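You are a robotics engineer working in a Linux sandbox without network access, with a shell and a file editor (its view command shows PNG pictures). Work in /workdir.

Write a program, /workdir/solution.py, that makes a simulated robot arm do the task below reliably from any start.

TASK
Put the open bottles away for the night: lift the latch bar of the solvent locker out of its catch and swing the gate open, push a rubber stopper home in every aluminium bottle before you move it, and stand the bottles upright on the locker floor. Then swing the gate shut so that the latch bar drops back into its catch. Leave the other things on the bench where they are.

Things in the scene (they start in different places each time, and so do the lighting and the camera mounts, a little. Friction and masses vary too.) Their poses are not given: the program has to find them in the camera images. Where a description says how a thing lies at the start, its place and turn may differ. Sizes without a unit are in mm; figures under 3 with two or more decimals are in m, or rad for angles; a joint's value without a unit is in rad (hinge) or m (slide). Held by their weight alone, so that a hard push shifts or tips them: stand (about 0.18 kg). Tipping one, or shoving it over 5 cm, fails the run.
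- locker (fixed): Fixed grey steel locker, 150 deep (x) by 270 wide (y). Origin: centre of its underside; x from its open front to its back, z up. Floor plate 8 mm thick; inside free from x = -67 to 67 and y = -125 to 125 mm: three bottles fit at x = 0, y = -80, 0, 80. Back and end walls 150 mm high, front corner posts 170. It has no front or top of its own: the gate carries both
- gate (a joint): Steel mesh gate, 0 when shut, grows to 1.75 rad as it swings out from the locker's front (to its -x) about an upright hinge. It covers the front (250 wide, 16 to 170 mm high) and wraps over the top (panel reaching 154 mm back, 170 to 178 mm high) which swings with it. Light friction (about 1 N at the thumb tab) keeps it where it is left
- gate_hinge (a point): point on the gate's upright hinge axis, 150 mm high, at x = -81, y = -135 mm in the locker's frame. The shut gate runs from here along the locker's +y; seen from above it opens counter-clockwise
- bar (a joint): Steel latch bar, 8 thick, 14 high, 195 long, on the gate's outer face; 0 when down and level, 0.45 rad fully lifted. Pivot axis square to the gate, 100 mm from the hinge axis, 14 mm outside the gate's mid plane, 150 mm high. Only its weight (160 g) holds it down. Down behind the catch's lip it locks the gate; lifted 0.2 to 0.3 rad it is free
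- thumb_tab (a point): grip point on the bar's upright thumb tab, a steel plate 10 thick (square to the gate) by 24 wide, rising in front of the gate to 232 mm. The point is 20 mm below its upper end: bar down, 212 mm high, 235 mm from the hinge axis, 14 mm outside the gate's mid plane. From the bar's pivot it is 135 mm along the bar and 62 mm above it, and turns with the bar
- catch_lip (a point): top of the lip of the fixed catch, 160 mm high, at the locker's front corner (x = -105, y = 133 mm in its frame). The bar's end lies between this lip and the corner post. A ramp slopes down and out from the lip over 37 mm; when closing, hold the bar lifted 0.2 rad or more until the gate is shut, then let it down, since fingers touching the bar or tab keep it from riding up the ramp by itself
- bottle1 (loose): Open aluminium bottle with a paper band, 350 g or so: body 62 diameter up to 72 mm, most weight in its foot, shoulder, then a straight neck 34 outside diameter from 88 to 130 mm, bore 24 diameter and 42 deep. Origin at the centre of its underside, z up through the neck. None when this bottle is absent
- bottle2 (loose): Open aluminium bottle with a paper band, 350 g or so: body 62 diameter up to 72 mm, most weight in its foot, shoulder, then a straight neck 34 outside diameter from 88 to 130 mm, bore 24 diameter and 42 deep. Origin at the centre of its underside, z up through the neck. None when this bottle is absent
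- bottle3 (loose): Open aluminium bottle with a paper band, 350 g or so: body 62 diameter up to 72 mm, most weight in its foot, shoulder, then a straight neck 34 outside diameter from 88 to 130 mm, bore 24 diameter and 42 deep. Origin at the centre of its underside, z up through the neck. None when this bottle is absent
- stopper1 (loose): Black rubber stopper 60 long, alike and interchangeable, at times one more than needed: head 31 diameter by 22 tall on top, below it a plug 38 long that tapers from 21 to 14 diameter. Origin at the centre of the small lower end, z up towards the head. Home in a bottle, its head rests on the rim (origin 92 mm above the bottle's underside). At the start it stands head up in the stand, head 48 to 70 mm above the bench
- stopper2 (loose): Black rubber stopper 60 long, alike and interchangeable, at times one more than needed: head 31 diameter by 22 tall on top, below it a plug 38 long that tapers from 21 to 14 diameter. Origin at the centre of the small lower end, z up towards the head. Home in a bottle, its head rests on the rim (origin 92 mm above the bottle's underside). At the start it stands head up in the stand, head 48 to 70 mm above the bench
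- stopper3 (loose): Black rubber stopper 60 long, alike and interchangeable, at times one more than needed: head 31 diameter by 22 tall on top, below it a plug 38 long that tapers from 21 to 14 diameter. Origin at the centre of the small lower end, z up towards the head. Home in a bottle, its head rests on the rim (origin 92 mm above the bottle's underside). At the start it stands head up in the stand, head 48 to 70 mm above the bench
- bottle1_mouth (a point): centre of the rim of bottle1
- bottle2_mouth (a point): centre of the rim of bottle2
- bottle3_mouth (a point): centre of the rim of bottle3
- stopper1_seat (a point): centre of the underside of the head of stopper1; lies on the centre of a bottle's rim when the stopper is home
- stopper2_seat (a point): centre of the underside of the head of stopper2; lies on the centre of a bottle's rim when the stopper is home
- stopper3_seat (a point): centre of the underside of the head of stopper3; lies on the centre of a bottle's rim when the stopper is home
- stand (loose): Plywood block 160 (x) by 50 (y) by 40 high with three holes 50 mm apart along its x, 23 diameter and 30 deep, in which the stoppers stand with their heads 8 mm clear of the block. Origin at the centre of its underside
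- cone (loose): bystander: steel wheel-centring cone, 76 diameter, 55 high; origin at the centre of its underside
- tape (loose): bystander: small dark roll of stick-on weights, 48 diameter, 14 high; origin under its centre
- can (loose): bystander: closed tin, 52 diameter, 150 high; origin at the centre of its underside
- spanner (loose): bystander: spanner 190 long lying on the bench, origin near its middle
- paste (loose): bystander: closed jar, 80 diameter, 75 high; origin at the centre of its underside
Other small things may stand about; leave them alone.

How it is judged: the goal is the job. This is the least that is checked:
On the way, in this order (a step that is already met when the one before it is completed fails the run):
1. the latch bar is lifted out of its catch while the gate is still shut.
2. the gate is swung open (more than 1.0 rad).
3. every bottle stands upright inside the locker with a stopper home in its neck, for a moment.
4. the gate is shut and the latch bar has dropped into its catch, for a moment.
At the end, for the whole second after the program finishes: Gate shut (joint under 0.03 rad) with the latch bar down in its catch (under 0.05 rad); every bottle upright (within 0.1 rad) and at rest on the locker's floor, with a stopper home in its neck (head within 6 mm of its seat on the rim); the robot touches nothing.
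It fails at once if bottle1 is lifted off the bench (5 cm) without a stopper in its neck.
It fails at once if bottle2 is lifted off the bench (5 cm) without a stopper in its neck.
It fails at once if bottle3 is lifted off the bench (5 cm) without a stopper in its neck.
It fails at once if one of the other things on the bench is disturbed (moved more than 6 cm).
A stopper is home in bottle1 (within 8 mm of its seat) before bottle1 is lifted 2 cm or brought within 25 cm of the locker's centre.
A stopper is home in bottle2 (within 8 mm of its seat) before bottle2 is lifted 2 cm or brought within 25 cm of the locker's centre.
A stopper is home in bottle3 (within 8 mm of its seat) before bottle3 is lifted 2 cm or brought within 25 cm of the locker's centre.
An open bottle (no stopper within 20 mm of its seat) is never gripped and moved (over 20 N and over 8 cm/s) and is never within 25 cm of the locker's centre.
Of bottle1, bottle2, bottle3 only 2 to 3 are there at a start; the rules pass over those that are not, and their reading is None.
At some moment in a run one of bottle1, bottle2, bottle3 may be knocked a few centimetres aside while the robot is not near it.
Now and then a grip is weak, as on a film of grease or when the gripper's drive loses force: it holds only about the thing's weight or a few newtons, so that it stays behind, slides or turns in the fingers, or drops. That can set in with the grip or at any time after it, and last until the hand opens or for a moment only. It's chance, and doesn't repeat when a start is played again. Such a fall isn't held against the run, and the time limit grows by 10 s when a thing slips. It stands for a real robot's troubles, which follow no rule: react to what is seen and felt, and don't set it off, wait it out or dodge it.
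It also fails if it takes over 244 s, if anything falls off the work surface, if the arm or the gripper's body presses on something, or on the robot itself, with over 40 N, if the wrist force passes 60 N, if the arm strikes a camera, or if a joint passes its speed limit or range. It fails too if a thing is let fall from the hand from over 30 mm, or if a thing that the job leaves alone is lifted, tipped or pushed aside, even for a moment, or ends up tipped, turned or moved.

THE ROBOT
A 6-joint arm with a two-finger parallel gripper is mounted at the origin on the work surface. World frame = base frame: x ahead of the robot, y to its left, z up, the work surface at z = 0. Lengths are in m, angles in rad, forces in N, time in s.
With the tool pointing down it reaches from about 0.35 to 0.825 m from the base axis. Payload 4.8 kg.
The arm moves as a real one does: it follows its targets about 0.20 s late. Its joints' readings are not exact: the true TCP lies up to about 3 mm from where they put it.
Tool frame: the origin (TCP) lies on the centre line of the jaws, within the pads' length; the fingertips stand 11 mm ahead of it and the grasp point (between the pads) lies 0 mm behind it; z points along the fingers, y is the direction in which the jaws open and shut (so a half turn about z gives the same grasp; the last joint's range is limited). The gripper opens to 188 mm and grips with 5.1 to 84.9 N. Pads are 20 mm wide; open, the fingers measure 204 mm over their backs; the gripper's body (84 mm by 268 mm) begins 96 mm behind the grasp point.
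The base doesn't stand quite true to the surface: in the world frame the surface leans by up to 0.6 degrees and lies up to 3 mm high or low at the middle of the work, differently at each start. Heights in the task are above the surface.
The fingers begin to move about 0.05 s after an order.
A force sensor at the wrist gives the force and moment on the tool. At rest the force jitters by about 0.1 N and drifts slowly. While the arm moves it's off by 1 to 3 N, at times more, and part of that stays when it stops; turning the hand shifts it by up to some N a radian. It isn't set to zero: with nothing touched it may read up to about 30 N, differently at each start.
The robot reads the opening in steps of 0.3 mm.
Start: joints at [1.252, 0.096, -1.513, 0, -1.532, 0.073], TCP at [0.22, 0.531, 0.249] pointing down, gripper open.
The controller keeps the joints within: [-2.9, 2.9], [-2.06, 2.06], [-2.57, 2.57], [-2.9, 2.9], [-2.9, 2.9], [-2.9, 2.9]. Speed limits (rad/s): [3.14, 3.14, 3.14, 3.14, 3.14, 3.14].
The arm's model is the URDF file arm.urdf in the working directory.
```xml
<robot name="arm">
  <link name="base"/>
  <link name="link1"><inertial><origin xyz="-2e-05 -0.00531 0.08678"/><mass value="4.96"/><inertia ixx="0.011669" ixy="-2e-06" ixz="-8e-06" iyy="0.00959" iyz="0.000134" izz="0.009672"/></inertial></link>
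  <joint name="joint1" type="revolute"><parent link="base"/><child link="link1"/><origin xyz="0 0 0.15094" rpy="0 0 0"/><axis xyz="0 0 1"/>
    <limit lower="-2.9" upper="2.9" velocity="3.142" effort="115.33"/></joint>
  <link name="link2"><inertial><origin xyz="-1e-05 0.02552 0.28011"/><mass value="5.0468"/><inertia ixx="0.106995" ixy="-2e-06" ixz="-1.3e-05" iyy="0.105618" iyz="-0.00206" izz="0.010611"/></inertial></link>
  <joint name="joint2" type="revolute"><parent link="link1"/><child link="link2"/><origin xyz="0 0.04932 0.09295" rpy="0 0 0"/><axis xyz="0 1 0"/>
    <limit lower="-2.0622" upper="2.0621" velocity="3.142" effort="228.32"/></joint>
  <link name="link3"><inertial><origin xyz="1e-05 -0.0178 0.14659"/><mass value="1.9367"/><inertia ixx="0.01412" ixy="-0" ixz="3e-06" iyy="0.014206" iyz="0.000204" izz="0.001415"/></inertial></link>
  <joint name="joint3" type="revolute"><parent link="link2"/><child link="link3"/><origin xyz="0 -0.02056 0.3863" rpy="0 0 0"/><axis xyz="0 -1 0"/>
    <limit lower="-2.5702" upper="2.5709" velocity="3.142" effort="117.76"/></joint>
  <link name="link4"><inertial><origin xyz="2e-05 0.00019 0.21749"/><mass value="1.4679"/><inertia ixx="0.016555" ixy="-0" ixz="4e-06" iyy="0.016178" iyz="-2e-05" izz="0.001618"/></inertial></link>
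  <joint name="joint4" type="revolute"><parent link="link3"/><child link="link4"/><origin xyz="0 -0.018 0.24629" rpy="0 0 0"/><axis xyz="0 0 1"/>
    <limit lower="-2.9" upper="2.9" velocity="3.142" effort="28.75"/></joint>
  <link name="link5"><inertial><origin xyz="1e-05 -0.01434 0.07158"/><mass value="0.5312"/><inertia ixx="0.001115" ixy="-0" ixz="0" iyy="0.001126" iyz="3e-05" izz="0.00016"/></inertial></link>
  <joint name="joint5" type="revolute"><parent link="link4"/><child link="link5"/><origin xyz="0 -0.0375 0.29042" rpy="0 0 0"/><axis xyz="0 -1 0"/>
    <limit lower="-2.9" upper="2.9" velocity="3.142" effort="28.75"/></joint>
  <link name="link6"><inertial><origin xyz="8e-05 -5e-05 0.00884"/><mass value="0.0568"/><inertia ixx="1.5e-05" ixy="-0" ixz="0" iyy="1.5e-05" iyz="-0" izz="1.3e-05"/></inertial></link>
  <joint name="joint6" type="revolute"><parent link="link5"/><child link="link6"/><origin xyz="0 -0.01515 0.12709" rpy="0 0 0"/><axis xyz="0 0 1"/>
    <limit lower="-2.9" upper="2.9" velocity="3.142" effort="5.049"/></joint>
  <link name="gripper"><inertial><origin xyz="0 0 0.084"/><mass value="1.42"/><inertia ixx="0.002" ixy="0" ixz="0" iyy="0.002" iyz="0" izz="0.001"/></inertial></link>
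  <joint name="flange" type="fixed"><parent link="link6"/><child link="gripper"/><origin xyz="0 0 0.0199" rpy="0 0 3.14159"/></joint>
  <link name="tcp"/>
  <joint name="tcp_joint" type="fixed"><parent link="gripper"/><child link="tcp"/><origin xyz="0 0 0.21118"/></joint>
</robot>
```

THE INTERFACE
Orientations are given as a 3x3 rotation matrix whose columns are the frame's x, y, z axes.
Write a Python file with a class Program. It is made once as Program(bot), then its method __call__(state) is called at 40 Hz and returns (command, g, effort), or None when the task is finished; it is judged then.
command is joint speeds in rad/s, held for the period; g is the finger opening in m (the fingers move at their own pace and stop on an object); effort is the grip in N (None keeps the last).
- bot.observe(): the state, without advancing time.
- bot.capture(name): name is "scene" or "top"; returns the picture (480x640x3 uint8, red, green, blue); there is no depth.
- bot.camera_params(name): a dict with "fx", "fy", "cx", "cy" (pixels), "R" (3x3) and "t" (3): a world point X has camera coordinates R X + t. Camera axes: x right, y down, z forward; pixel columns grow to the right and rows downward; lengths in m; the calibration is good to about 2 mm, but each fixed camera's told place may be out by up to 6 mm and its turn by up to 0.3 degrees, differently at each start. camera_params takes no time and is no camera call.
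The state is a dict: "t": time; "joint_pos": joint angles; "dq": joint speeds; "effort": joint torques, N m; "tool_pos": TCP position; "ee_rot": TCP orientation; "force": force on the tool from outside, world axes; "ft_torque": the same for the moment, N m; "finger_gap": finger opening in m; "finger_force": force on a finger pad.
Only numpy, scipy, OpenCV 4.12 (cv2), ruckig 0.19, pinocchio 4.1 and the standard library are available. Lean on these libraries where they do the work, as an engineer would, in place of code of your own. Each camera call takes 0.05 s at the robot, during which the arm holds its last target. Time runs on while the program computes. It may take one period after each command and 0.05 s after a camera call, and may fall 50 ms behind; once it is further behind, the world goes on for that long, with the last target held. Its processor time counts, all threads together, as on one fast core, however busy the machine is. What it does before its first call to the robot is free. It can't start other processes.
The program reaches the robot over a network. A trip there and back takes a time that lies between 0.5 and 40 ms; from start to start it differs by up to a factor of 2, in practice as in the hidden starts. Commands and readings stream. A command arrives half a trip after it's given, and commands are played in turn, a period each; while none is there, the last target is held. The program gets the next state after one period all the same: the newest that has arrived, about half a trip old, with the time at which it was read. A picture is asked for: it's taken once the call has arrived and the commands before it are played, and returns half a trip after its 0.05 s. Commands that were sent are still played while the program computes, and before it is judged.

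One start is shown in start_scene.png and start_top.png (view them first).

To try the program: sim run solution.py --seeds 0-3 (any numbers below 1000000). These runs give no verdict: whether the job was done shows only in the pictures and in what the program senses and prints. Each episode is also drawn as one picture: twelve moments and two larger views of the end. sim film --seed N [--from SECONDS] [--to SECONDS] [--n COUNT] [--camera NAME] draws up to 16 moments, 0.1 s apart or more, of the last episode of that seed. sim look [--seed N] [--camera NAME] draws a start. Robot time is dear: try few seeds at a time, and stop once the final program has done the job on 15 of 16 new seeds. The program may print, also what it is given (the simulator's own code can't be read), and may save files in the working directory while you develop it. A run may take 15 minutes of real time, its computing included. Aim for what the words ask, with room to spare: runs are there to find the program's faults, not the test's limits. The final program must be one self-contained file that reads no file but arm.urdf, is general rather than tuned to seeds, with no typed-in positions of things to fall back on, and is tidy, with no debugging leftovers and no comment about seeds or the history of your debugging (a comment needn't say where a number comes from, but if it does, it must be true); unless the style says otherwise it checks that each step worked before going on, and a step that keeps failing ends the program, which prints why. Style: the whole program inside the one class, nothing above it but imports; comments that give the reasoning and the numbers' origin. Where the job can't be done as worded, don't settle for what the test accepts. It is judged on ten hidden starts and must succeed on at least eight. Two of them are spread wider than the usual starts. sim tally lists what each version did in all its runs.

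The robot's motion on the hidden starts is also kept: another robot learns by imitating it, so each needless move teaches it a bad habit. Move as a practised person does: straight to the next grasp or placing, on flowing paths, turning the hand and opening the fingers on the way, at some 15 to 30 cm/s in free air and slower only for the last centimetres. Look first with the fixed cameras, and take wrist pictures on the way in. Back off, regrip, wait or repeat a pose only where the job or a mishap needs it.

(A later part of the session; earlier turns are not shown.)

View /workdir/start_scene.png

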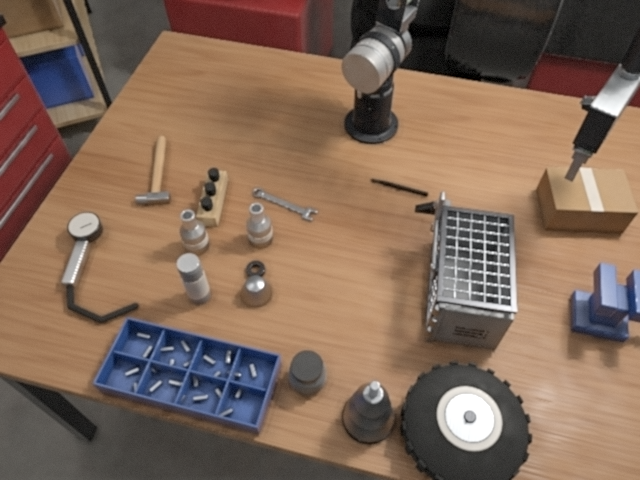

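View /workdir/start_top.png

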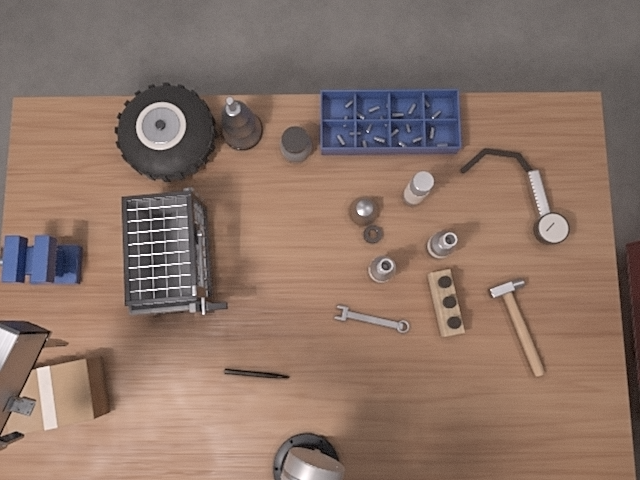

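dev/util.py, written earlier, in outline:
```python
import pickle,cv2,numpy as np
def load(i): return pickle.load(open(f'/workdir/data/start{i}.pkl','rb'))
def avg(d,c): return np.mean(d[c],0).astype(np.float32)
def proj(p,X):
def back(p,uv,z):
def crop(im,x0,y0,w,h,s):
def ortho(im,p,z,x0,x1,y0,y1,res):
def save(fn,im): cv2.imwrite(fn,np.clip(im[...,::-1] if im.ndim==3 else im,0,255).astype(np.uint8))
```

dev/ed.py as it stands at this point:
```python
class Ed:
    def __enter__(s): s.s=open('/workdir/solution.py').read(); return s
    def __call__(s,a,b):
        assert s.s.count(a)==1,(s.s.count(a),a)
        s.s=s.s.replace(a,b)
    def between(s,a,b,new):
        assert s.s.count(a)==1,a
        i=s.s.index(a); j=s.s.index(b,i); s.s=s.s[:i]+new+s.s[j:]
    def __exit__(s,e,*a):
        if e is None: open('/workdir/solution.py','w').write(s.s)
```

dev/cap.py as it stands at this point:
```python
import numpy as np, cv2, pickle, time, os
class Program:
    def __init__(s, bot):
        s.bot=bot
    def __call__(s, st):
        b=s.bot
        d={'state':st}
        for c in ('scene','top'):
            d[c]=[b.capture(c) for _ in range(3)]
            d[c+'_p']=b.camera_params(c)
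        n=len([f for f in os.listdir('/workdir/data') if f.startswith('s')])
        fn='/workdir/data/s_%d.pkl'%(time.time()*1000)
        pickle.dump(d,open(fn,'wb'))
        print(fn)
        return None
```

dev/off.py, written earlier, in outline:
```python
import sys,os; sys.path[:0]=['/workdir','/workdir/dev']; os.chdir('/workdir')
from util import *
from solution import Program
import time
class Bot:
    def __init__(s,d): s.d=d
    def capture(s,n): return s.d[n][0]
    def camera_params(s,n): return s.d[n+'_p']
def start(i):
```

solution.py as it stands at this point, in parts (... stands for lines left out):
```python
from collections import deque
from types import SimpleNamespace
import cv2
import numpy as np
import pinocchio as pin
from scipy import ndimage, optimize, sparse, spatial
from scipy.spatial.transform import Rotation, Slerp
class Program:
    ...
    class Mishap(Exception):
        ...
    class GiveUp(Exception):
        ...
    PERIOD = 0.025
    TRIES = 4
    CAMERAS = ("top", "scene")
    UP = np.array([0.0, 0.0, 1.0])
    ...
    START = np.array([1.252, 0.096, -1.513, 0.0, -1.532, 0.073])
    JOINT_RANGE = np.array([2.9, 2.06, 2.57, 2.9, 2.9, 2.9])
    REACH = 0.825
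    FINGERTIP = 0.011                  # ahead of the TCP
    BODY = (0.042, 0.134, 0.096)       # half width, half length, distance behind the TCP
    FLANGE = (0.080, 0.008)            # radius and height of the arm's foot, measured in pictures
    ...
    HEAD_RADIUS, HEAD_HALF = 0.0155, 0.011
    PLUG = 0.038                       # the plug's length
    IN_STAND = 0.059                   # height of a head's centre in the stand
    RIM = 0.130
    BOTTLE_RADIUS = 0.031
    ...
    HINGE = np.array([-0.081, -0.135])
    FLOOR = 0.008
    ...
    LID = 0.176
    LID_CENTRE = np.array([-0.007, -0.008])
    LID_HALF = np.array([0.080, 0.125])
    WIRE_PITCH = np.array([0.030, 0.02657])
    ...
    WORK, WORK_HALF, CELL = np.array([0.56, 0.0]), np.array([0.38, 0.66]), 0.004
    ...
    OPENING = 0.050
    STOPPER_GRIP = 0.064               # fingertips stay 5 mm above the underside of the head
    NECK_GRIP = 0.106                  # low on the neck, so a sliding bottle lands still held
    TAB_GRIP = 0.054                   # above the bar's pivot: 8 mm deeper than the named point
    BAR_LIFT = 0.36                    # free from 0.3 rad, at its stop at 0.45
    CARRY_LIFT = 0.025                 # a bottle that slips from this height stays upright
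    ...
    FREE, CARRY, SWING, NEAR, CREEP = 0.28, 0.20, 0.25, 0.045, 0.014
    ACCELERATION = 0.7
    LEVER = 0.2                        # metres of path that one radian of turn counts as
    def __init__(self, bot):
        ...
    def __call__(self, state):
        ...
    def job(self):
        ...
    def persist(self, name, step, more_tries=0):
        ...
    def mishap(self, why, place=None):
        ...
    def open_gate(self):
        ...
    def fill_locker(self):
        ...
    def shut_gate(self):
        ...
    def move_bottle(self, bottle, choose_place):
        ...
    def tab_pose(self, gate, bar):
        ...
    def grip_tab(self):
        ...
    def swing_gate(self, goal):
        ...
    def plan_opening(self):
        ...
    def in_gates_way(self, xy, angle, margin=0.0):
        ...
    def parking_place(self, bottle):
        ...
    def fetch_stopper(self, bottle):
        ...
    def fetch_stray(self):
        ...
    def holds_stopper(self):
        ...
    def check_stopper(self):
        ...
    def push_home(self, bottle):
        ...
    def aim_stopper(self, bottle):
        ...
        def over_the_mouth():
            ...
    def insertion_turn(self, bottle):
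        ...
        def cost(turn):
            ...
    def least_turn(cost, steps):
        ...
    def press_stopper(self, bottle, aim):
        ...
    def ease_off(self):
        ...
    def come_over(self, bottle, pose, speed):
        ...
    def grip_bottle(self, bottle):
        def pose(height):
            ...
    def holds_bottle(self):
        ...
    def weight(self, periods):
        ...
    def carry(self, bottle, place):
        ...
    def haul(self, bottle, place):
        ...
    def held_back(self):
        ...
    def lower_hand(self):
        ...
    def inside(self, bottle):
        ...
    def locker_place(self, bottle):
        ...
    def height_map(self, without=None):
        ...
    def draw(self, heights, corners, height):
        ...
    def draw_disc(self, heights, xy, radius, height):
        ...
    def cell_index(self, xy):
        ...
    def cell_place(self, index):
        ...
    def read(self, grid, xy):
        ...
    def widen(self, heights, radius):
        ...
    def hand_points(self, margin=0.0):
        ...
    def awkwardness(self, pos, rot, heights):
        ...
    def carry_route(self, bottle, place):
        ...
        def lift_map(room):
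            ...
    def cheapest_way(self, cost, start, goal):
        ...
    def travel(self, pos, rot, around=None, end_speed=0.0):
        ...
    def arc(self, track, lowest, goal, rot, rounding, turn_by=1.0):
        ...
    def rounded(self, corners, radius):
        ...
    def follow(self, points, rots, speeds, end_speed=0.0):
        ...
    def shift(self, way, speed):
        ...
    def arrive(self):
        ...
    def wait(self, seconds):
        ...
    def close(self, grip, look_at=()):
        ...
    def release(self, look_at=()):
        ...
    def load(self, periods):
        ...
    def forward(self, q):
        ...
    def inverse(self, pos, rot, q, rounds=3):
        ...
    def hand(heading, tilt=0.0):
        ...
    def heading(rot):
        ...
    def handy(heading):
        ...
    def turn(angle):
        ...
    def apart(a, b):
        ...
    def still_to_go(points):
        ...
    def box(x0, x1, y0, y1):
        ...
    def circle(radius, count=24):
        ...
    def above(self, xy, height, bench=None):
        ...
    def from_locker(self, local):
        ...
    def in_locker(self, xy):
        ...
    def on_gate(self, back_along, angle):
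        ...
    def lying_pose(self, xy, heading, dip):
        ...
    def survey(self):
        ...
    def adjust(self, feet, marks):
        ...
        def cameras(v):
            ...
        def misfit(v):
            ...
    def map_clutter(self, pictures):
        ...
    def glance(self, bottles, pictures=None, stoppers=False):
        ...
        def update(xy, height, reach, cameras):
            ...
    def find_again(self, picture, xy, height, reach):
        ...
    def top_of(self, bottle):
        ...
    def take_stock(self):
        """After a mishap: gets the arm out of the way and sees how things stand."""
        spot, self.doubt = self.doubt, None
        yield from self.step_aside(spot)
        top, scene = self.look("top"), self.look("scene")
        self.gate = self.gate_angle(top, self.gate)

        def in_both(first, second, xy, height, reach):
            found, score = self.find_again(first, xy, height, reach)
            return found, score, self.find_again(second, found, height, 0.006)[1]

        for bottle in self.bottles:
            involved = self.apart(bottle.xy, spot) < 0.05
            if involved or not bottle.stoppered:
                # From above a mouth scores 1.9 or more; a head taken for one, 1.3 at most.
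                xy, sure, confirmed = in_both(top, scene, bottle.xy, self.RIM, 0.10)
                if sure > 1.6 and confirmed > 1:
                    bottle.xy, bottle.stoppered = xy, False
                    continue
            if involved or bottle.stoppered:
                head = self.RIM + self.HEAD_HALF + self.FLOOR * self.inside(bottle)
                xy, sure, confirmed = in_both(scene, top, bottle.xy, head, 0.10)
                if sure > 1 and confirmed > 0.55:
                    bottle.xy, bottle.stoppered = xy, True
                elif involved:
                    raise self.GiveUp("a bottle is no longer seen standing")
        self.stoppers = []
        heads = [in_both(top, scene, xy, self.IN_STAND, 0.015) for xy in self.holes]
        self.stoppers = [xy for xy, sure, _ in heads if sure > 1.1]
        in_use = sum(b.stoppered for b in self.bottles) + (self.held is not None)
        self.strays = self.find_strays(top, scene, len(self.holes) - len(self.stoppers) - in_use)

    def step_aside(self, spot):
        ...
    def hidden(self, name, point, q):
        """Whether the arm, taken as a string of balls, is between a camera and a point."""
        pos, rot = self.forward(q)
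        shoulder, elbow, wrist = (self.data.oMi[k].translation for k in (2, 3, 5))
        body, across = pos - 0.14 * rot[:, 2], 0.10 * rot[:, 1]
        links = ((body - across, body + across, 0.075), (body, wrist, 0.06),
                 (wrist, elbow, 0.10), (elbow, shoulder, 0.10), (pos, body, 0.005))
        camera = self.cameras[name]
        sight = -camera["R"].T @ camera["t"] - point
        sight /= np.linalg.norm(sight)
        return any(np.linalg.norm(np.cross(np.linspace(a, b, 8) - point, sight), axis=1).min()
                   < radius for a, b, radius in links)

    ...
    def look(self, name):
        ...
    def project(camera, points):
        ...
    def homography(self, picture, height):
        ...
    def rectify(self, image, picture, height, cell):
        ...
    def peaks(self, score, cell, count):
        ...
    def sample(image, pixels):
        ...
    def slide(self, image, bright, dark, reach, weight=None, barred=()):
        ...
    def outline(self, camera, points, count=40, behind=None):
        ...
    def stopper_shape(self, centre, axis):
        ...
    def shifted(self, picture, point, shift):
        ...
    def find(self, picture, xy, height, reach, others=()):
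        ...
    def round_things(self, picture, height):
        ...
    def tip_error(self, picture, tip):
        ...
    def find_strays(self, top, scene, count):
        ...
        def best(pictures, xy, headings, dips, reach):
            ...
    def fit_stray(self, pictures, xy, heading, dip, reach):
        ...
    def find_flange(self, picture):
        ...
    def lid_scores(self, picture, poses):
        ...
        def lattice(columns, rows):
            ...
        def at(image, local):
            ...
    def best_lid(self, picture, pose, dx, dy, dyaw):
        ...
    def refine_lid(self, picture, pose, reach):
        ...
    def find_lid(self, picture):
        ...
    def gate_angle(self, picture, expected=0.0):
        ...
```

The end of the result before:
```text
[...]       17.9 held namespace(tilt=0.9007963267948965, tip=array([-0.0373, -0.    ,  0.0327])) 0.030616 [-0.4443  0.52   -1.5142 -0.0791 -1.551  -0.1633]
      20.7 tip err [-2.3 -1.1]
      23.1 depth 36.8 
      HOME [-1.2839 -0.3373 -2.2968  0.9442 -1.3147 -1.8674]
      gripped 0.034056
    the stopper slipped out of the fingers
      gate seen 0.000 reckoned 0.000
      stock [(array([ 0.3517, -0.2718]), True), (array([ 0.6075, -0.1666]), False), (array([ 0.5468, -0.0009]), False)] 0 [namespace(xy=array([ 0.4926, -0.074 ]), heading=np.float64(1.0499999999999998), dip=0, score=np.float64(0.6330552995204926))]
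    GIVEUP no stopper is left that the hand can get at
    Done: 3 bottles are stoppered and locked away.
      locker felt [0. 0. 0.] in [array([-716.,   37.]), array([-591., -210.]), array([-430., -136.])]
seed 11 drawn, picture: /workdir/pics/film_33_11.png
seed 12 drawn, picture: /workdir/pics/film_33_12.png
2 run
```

```bash
cd /workdir/dev; python3 - <<'E'
from util import *
T=[]
for i,j in((11,0),(11,1),(12,0),(12,2)):
    d=pickle.load(open(f'/workdir/data/run{i}.pkl','rb')); P=[x for x in d['pics'] if 'take_stock' in x[1] and x[0]=='top']
    T.append(crop(P[j][3],240,130,400,300,2.2))
    if j==0: print([(round(f[0],1),f[1],f[3].round(3),round(f[5],2)) for f in d['finds'] if f[2]<.1][:6])
cv2.imwrite('/tmp/b.png',np.vstack([np.hstack(T[:2]),np.hstack(T[2:])]))
E
cd ..; sim film --seed 12 --from 15.5 --to 26 --n 12
```

View /tmp/b.png

```text
[(8.4, 'top', array([ 0.591, -0.391]), 0.49), (8.4, 'scene', array([ 0.593, -0.387]), 0.65), (8.4, 'top', array([ 0.494, -0.41 ]), 1.08), (8.4, 'scene', array([ 0.492, -0.41 ]), 3.01), (8.4, 'top', array([ 0.542, -0.4  ]), 1.67), (8.4, 'scene', array([ 0.541, -0.4  ]), 2.62)]
[(8.5, 'top', array([ 0.504, -0.312]), 1.99), (8.5, 'scene', array([ 0.503, -0.312]), 2.26), (8.5, 'top', array([ 0.599, -0.28 ]), 0.54), (8.5, 'scene', array([ 0.602, -0.276]), 0.2), (8.5, 'top', array([ 0.551, -0.296]), 2.0), (8.5, 'scene', array([ 0.55 , -0.296]), 2.76)]
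picture: /workdir/pics/part_1_12.png
```

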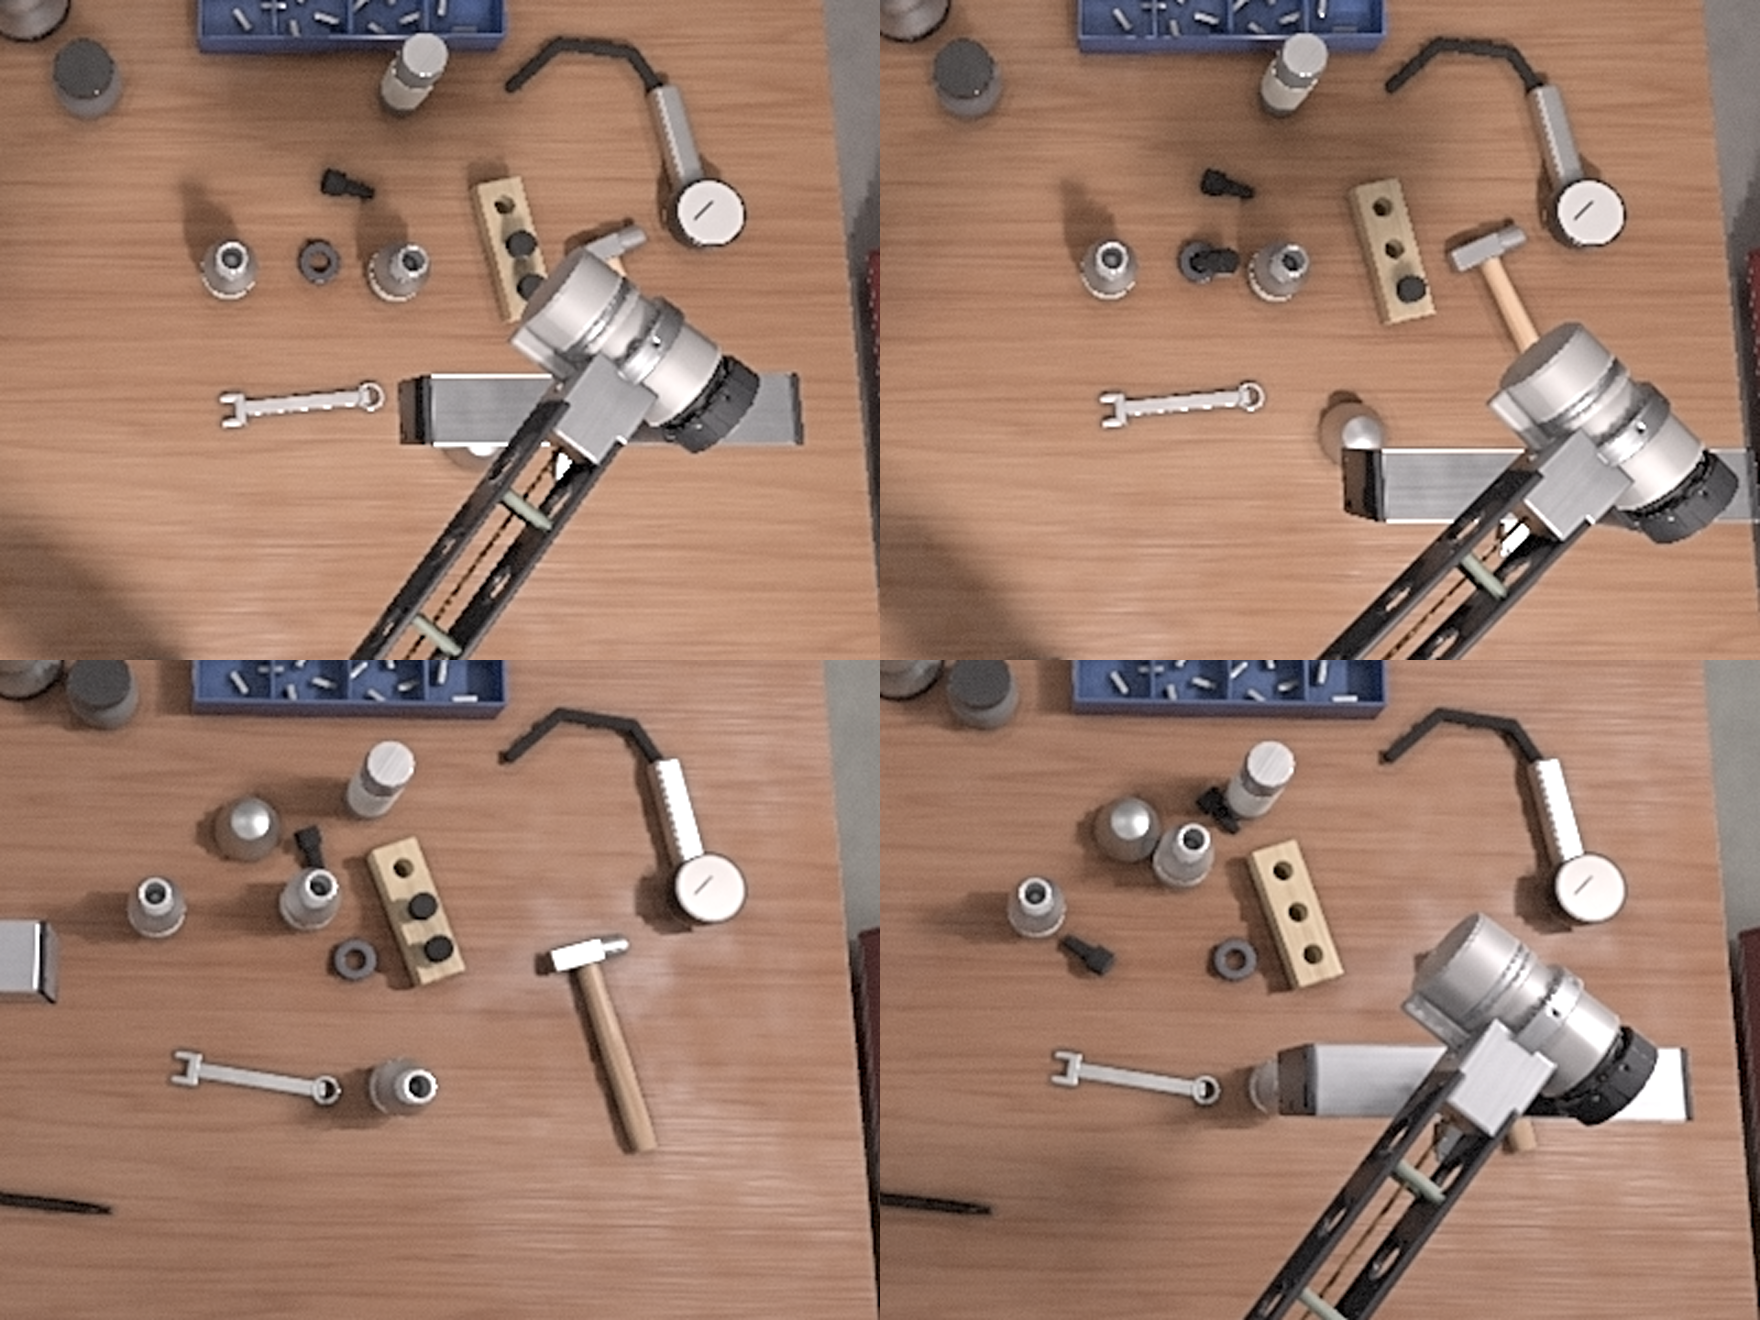

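```bash
cd /workdir/dev; python3 - <<'E'
from ed import Ed
with Ed() as rep:
    rep("(body, wrist, 0.06),\n                 (wrist, elbow, 0.10), (elbow, shoulder, 0.10), (pos, body, 0.005))","(body, wrist, 0.06),\n                 (wrist, wrist, 0.12), (wrist, elbow, 0.09), (elbow, shoulder, 0.10))")
    rep("[xy for xy, sure, _ in heads if sure > 1.1]","[xy for xy, sure, confirmed in heads if sure + confirmed > 2.2]")
E
cd ..; sed -i 's/range(3)/range(1)/' dev/cap.py; sim run dev/cap.py --seeds 16-63 > /tmp/o.txt; python3 - <<'E'
import re,os
t=open('/tmp/o.txt').read()
for m in re.finditer(r'seed (\d+):.*?(/workdir/data/s_\d+.pkl)',t,re.S):
    os.rename(m[2],'/workdir/data/start%s.pkl'%m[1])
E
cd dev; for a in 16 32 48; do python3 off.py $a $((a+16)) | sed 's/np.float64//g' | tr -d '\n' | sed 's/\]\([0-9]\+ \)/]\n\1/g'; echo; cp /tmp/a.png /tmp/m$a.png; done
```

```text
16 [0.496 0.365 1.534] 3 3 open 1.5 0 t 1.13 gate [(0.0), (0.0)] [[1.19, 0.72], [1.06, 0.81], [1.1, 0.58]] res [0.3, 0.2, 0.4]    lifts [0.035, 0.045, 0.055]
17 [0.528 0.305 1.54 ] 2 3 open 1.5 0 t 1.04 gate [(0.0), (0.0)] [[0.97, 0.52], [0.89, 0.63]] res [0.2, 0.0]    lifts [0.025, 0.045]
18 [0.522 0.28  1.469] 3 3 open 1.5 1 t 1.22 gate [(0.0), (0.0)] [[1.01, 0.57], [1.05, 0.73], [1.0, 0.74]] res [0.5, 0.3, 0.3]    lifts [0.025, 0.025, 0.055, 0.055]
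19 [0.424 0.447 1.47 ] 2 3 open 1.5 0 t 1.49 gate [(0.0), (0.0)] [[1.15, 0.5], [1.1, 0.59]] res [0.0, 0.4]    lifts [0.025, 0.025]
20 [0.509 0.388 1.575] 3 3 open 1.5 0 t 1.02 gate [(0.0), (0.0)] [[0.96, 0.73], [0.88, 0.79], [1.05, 0.8]] res [0.0, 0.5, 0.2]    lifts [0.025, 0.025, 0.025]
21 [0.509 0.344 1.468] 3 3 open 1.5 0 t 1.05 gate [(0.0), (0.0)] [[1.05, 0.52], [0.99, 0.45], [1.05, 0.45]] res [0.2, 0.6, 0.2]    lifts [0.055, 0.055, 0.055]
22 [0.434 0.415 1.602] 2 3 open 1.5 0 t 1.01 gate [(0.0), (0.0)] [[1.1, 0.37], [0.86, 0.27]] res [0.4, 0.3]    lifts [0.042, 0.045]
23 [0.534 0.36  1.474] 2 3 open 1.5 0 t 1.03 gate [(0.0), (0.0)] [[1.13, 0.36], [1.15, 0.35]] res [0.3, 0.2]    lifts [0.042, 0.025]
24 [0.506 0.295 1.574] 2 3 open 1.5 0 t 0.99 gate [(0.0), (0.0)] [[0.94, 0.41], [0.94, 0.46]] res [0.2, 0.3]    lifts [0.055, 0.055]
25 [0.52  0.274 1.537] 3 3 open 1.5 0 t 1.03 gate [(0.0), (0.0)] [[1.03, 0.44], [1.06, 0.49], [0.99, 0.56]] res [0.2, 0.0, 0.3]    lifts [0.042, 0.042, 0.07]
26 [0.559 0.199 1.621] 2 3 open 1.5 0 t 1.02 gate [(0.0), (0.0)] [[1.03, 0.57], [1.02, 0.67]] res [0.3, 0.0]    lifts [0.055, 0.055]
27 [0.547 0.257 1.531] 3 3 open 1.35 1 t 1.05 gate [(0.0), (0.0)] [[1.03, 0.48], [1.04, 0.46], [1.01, 0.47]] res [0.6, 0.2, 0.2]    lifts [0.042, 0.025, 0.055, 0.055]
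28 [0.531 0.384 1.461] 3 3 open 1.5 0 t 1.0 gate [(0.0), (0.0)] [[1.07, 0.32], [1.09, 0.4], [1.11, 0.32]] res [0.5, 0.3, 0.4]    lifts [0.025, 0.042, 0.025]
29 [0.517 0.308 1.574] 2 3 open 1.5 0 t 1.01 gate [(0.0), (0.0)] [[0.94, 0.45], [0.92, 0.52]] res [0.7, 0.0]    lifts [0.055, 0.045]
30 [0.499 0.41  1.592] 3 3 open 1.5 0 t 1.05 gate [(0.0), (0.0)] [[1.17, 0.61], [1.18, 0.63], [1.01, 0.5]] res [0.0, 0.3, 0.9]    lifts [0.025, 0.045, 0.025]
31 [0.493 0.36  1.563] 3 3 open 1.5 0 t 1.1 gate [(0.0), (0.0)] [[0.92, 0.77], [0.91, 0.76], [1.04, 0.72]] res [0.6, 0.4, 0.2]    lifts [0.025, 0.025, 0.025]
32 [0.469 0.409 1.528] 2 3 open 1.5 0 t 1.06 gate [(0.0), (0.0)] [[0.96, 0.52], [0.97, 0.6]] res [0.4, 0.3]    lifts [0.025, 0.042]
33 [0.509 0.315 1.508] 3 3 open 1.5 0 t 1.0 gate [(0.0), (0.0)] [[1.01, 0.53], [1.05, 0.62], [0.97, 0.66]] res [0.4, 0.6, 0.3]    lifts [0.055, 0.055, 0.055]
34 [0.554 0.257 1.606] 2 3 open 1.5 0 t 1.08 gate [(0.0), (0.0)] [[1.1, 0.38], [1.06, 0.38]] res [0.4, 0.0]    lifts [0.025, 0.035]
35 [0.473 0.392 1.676] 2 3 open 1.5 0 t 1.05 gate [(0.0), (0.0)] [[0.95, 0.8], [0.94, 0.77]] res [0.0, 0.3]    lifts [0.025, 0.025]
36 [0.547 0.261 1.547] 3 3 open 1.15 0 t 1.19 gate [(0.0), (0.0)] [[1.05, 0.43], [1.02, 0.43], [1.05, 0.37]] res [0.3, 0.6, 0.7]    lifts [0.165, 0.193, 0.165]
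37 [0.487 0.4   1.616] 3 3 open 1.5 0 t 1.12 gate [(0.0), (0.0)] [[0.95, 0.48], [0.93, 0.55], [1.08, 0.42]] res [0.2, 0.4, 0.0]    lifts [0.025, 0.042, 0.025]
38 [0.52  0.273 1.601] 3 3 open 1.47 0 t 1.12 gate [(0.003), (0.0)] [[1.13, 0.56], [1.05, 0.54], [0.98, 0.44]] res [0.6, 0.4, 0.2]    lifts [0.055, 0.055, 0.045]
39 [0.516 0.314 1.522] 2 3 open 1.5 0 t 1.16 gate [(0.0), (0.0)] [[1.18, 0.42], [1.12, 0.47]] res [0.4, 0.2]    lifts [0.065, 0.065]
40 [0.523 0.281 1.464] 2 3 open 1.5 1 t 1.15 gate [(0.0), (0.0)] [[0.98, 0.51], [0.94, 0.53]] res [0.6, 0.4]    lifts [0.025, 0.025, 0.055]
41 [0.552 0.26  1.65 ] 3 3 open 1.15 1 t 1.11 gate [(0.0), (0.0)] [[1.08, 0.36], [1.02, 0.4], [1.03, 0.44]] res [0.2, 0.5, 0.3]    lifts [0.025, 0.165, 0.193, 0.165]
42 [0.543 0.229 1.616] 3 3 open 1.5 0 t 1.06 gate [(0.0), (0.0)] [[1.03, 0.52], [1.01, 0.5], [0.99, 0.37]] res [0.2, 0.3, 0.7]    lifts [0.07, 0.025, 0.025]
43 [0.534 0.309 1.656] 3 3 open 1.5 1 t 1.03 gate [(0.003), (0.0)] [[1.02, 0.64], [1.08, 0.53], [0.91, 0.6]] res [0.2, 0.6, 0.2]    lifts [0.025, 0.025, 0.025, 0.025]
44 [0.556 0.201 1.681] 3 3 open 1.49 1 t 1.13 gate [(0.0), (0.0)] [[1.02, 0.49], [0.9, 0.49], [1.03, 0.46]] res [0.3, 0.4, 0.2]    lifts [0.042, 0.025, 0.065, 0.065]
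45 [0.471 0.387 1.648] 2 3 open 1.5 0 t 1.11 gate [(0.0), (0.0)] [[0.96, 0.54], [0.86, 0.42]] res [0.3, 0.2]    lifts [0.042, 0.025]
46 [0.537 0.291 1.597] 3 3 open 1.5 0 t 1.22 gate [(0.0), (0.0)] [[1.0, 0.49], [1.04, 0.53], [0.86, 0.51]] res [0.0, 0.0, 0.3]    lifts [0.025, 0.025, 0.025]
47 [0.533 0.278 1.477] 2 3 open 1.5 0 t 1.09 gate [(0.0), (0.0)] [[0.98, 0.42], [0.98, 0.32]] res [0.2, 0.4]    lifts [0.065, 0.025]
48 [0.485 0.403 1.615] 3 3 open 1.5 0 t 1.2 gate [(0.0), (0.0)] [[0.99, 0.54], [1.01, 0.38], [0.97, 0.53]] res [0.3, 0.6, 0.3]    lifts [0.042, 0.055, 0.045]
49 [0.444 0.422 1.6  ] 2 3 open 1.5 0 t 1.21 gate [(0.0), (0.0)] [[0.99, 0.48], [0.95, 0.48]] res [0.2, 0.2]    lifts [0.025, 0.025]
50 [0.546 0.248 1.685] 2 3 open 1.5 0 t 1.2 gate [(0.0), (0.0)] [[1.07, 0.63], [1.07, 0.5]] res [0.6, 0.2]    lifts [0.025, 0.025]
51 [0.516 0.28  1.505] 3 3 open 1.61 0 t 1.19 gate [(0.0), (0.0)] [[0.94, 0.53], [1.0, 0.45], [1.0, 0.44]] res [0.0, 0.3, 0.6]    lifts [0.025, 0.055, 0.055]
52 [0.513 0.352 1.448] 3 3 open 1.5 0 t 1.18 gate [(0.0), (0.0)] [[1.02, 0.52], [1.04, 0.71], [0.95, 0.66]] res [0.0, 0.2, 0.3]    lifts [0.055, 0.055, 0.055]
53 [0.464 0.422 1.675] 2 3 open 1.5 0 t 1.2 gate [(0.0), (0.0)] [[1.14, 0.59], [1.03, 0.55]] res [0.3, 0.8]    lifts [0.042, 0.025]
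54 [0.47  0.413 1.587] 3 3 open 1.5 0 t 1.22 gate [(0.0), (0.0)] [[0.93, 0.42], [0.89, 0.64], [0.93, 0.66]] res [0.3, 0.2, 0.0]    lifts [0.042, 0.042, 0.025]
55 [0.559 0.214 1.508] 2 3 open 1.5 0 t 1.14 gate [(0.0), (0.0)] [[0.87, 0.43], [0.84, 0.28]] res [0.3, 0.3]    lifts [0.025, 0.025]
56 [0.5   0.409 1.622] 3 3 open 1.5 0 t 1.16 gate [(0.0), (0.0)] [[0.94, 0.5], [0.95, 0.54], [0.98, 0.63]] res [0.0, 0.3, 0.3]    lifts [0.025, 0.025, 0.025]
57 [0.478 0.349 1.531] 3 3 open 1.5 0 t 1.18 gate [(0.0), (0.0)] [[0.89, 0.53], [0.9, 0.36], [0.89, 0.43]] res [0.0, 0.0, 0.6]    lifts [0.07, 0.055, 0.055]
58 [0.49  0.393 1.502] 2 3 open 1.5 0 t 1.11 gate [(0.0), (0.0)] [[1.0, 0.64], [0.88, 0.7]] res [0.0, 0.3]    lifts [0.07, 0.025]
59 [0.536 0.302 1.541] 3 3 open 1.55 0 t 1.22 gate [(0.0), (0.0)] [[0.98, 0.29], [0.97, 0.36], [0.99, 0.43]] res [0.0, 0.3, 0.6]    lifts [0.025, 0.055, 0.045]
60 [0.448 0.399 1.689] 3 3 open 1.5 0 t 1.08 gate [(0.0), (0.0)] [[1.14, 0.65], [1.08, 0.64], [0.98, 0.76]] res [0.2, 0.3, 0.2]    lifts [0.025, 0.025, 0.045]
61 [0.547 0.271 1.617] 3 3 open 1.5 1 t 1.25 gate [(0.0), (0.0)] [[1.12, 0.5], [1.08, 0.43], [0.94, 0.43]] res [0.2, 0.2, 0.6]    lifts [0.025, 0.025, 0.025, 0.025]
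62 [0.482 0.402 1.519] 2 3 open 1.5 0 t 1.19 gate [(0.0), (0.0)] [[0.96, 0.57], [0.9, 0.5]] res [0.2, 0.3]    lifts [0.055, 0.045]
63 [0.542 0.266 1.569] 3 3 open 1.5 1 t 1.18 gate [(0.0), (0.0)] [[0.95, 0.52], [0.88, 0.32], [0.93, 0.39]] res [0.0, 0.0, 0.0]    lifts [0.025, 0.025, 0.035, 0.045]
```

View /tmp/m32.png

```bash
cd /workdir/dev; python3 - <<'E'
from off import *
T=[]
for i in range(16,64):
    p=start(i); im=load(i)['top'][0][:,:,::-1].copy()
    for b in p.bottles: cv2.circle(im,tuple(proj(p.cameras['top'],p.above(b.xy,.13)).round().astype(int)),12,(0,255,0),2)
    t=cv2.resize(im[135:365,235:525],None,fx=.83,fy=.83,interpolation=cv2.INTER_AREA); cv2.putText(t,str(i),(2,16),0,.6,(0,255,255),2);T.append(t)
cv2.imwrite('/tmp/b.png',np.vstack([np.hstack(T[k:k+8]) for k in range(0,48,8)]))
E
```

View /tmp/b.png

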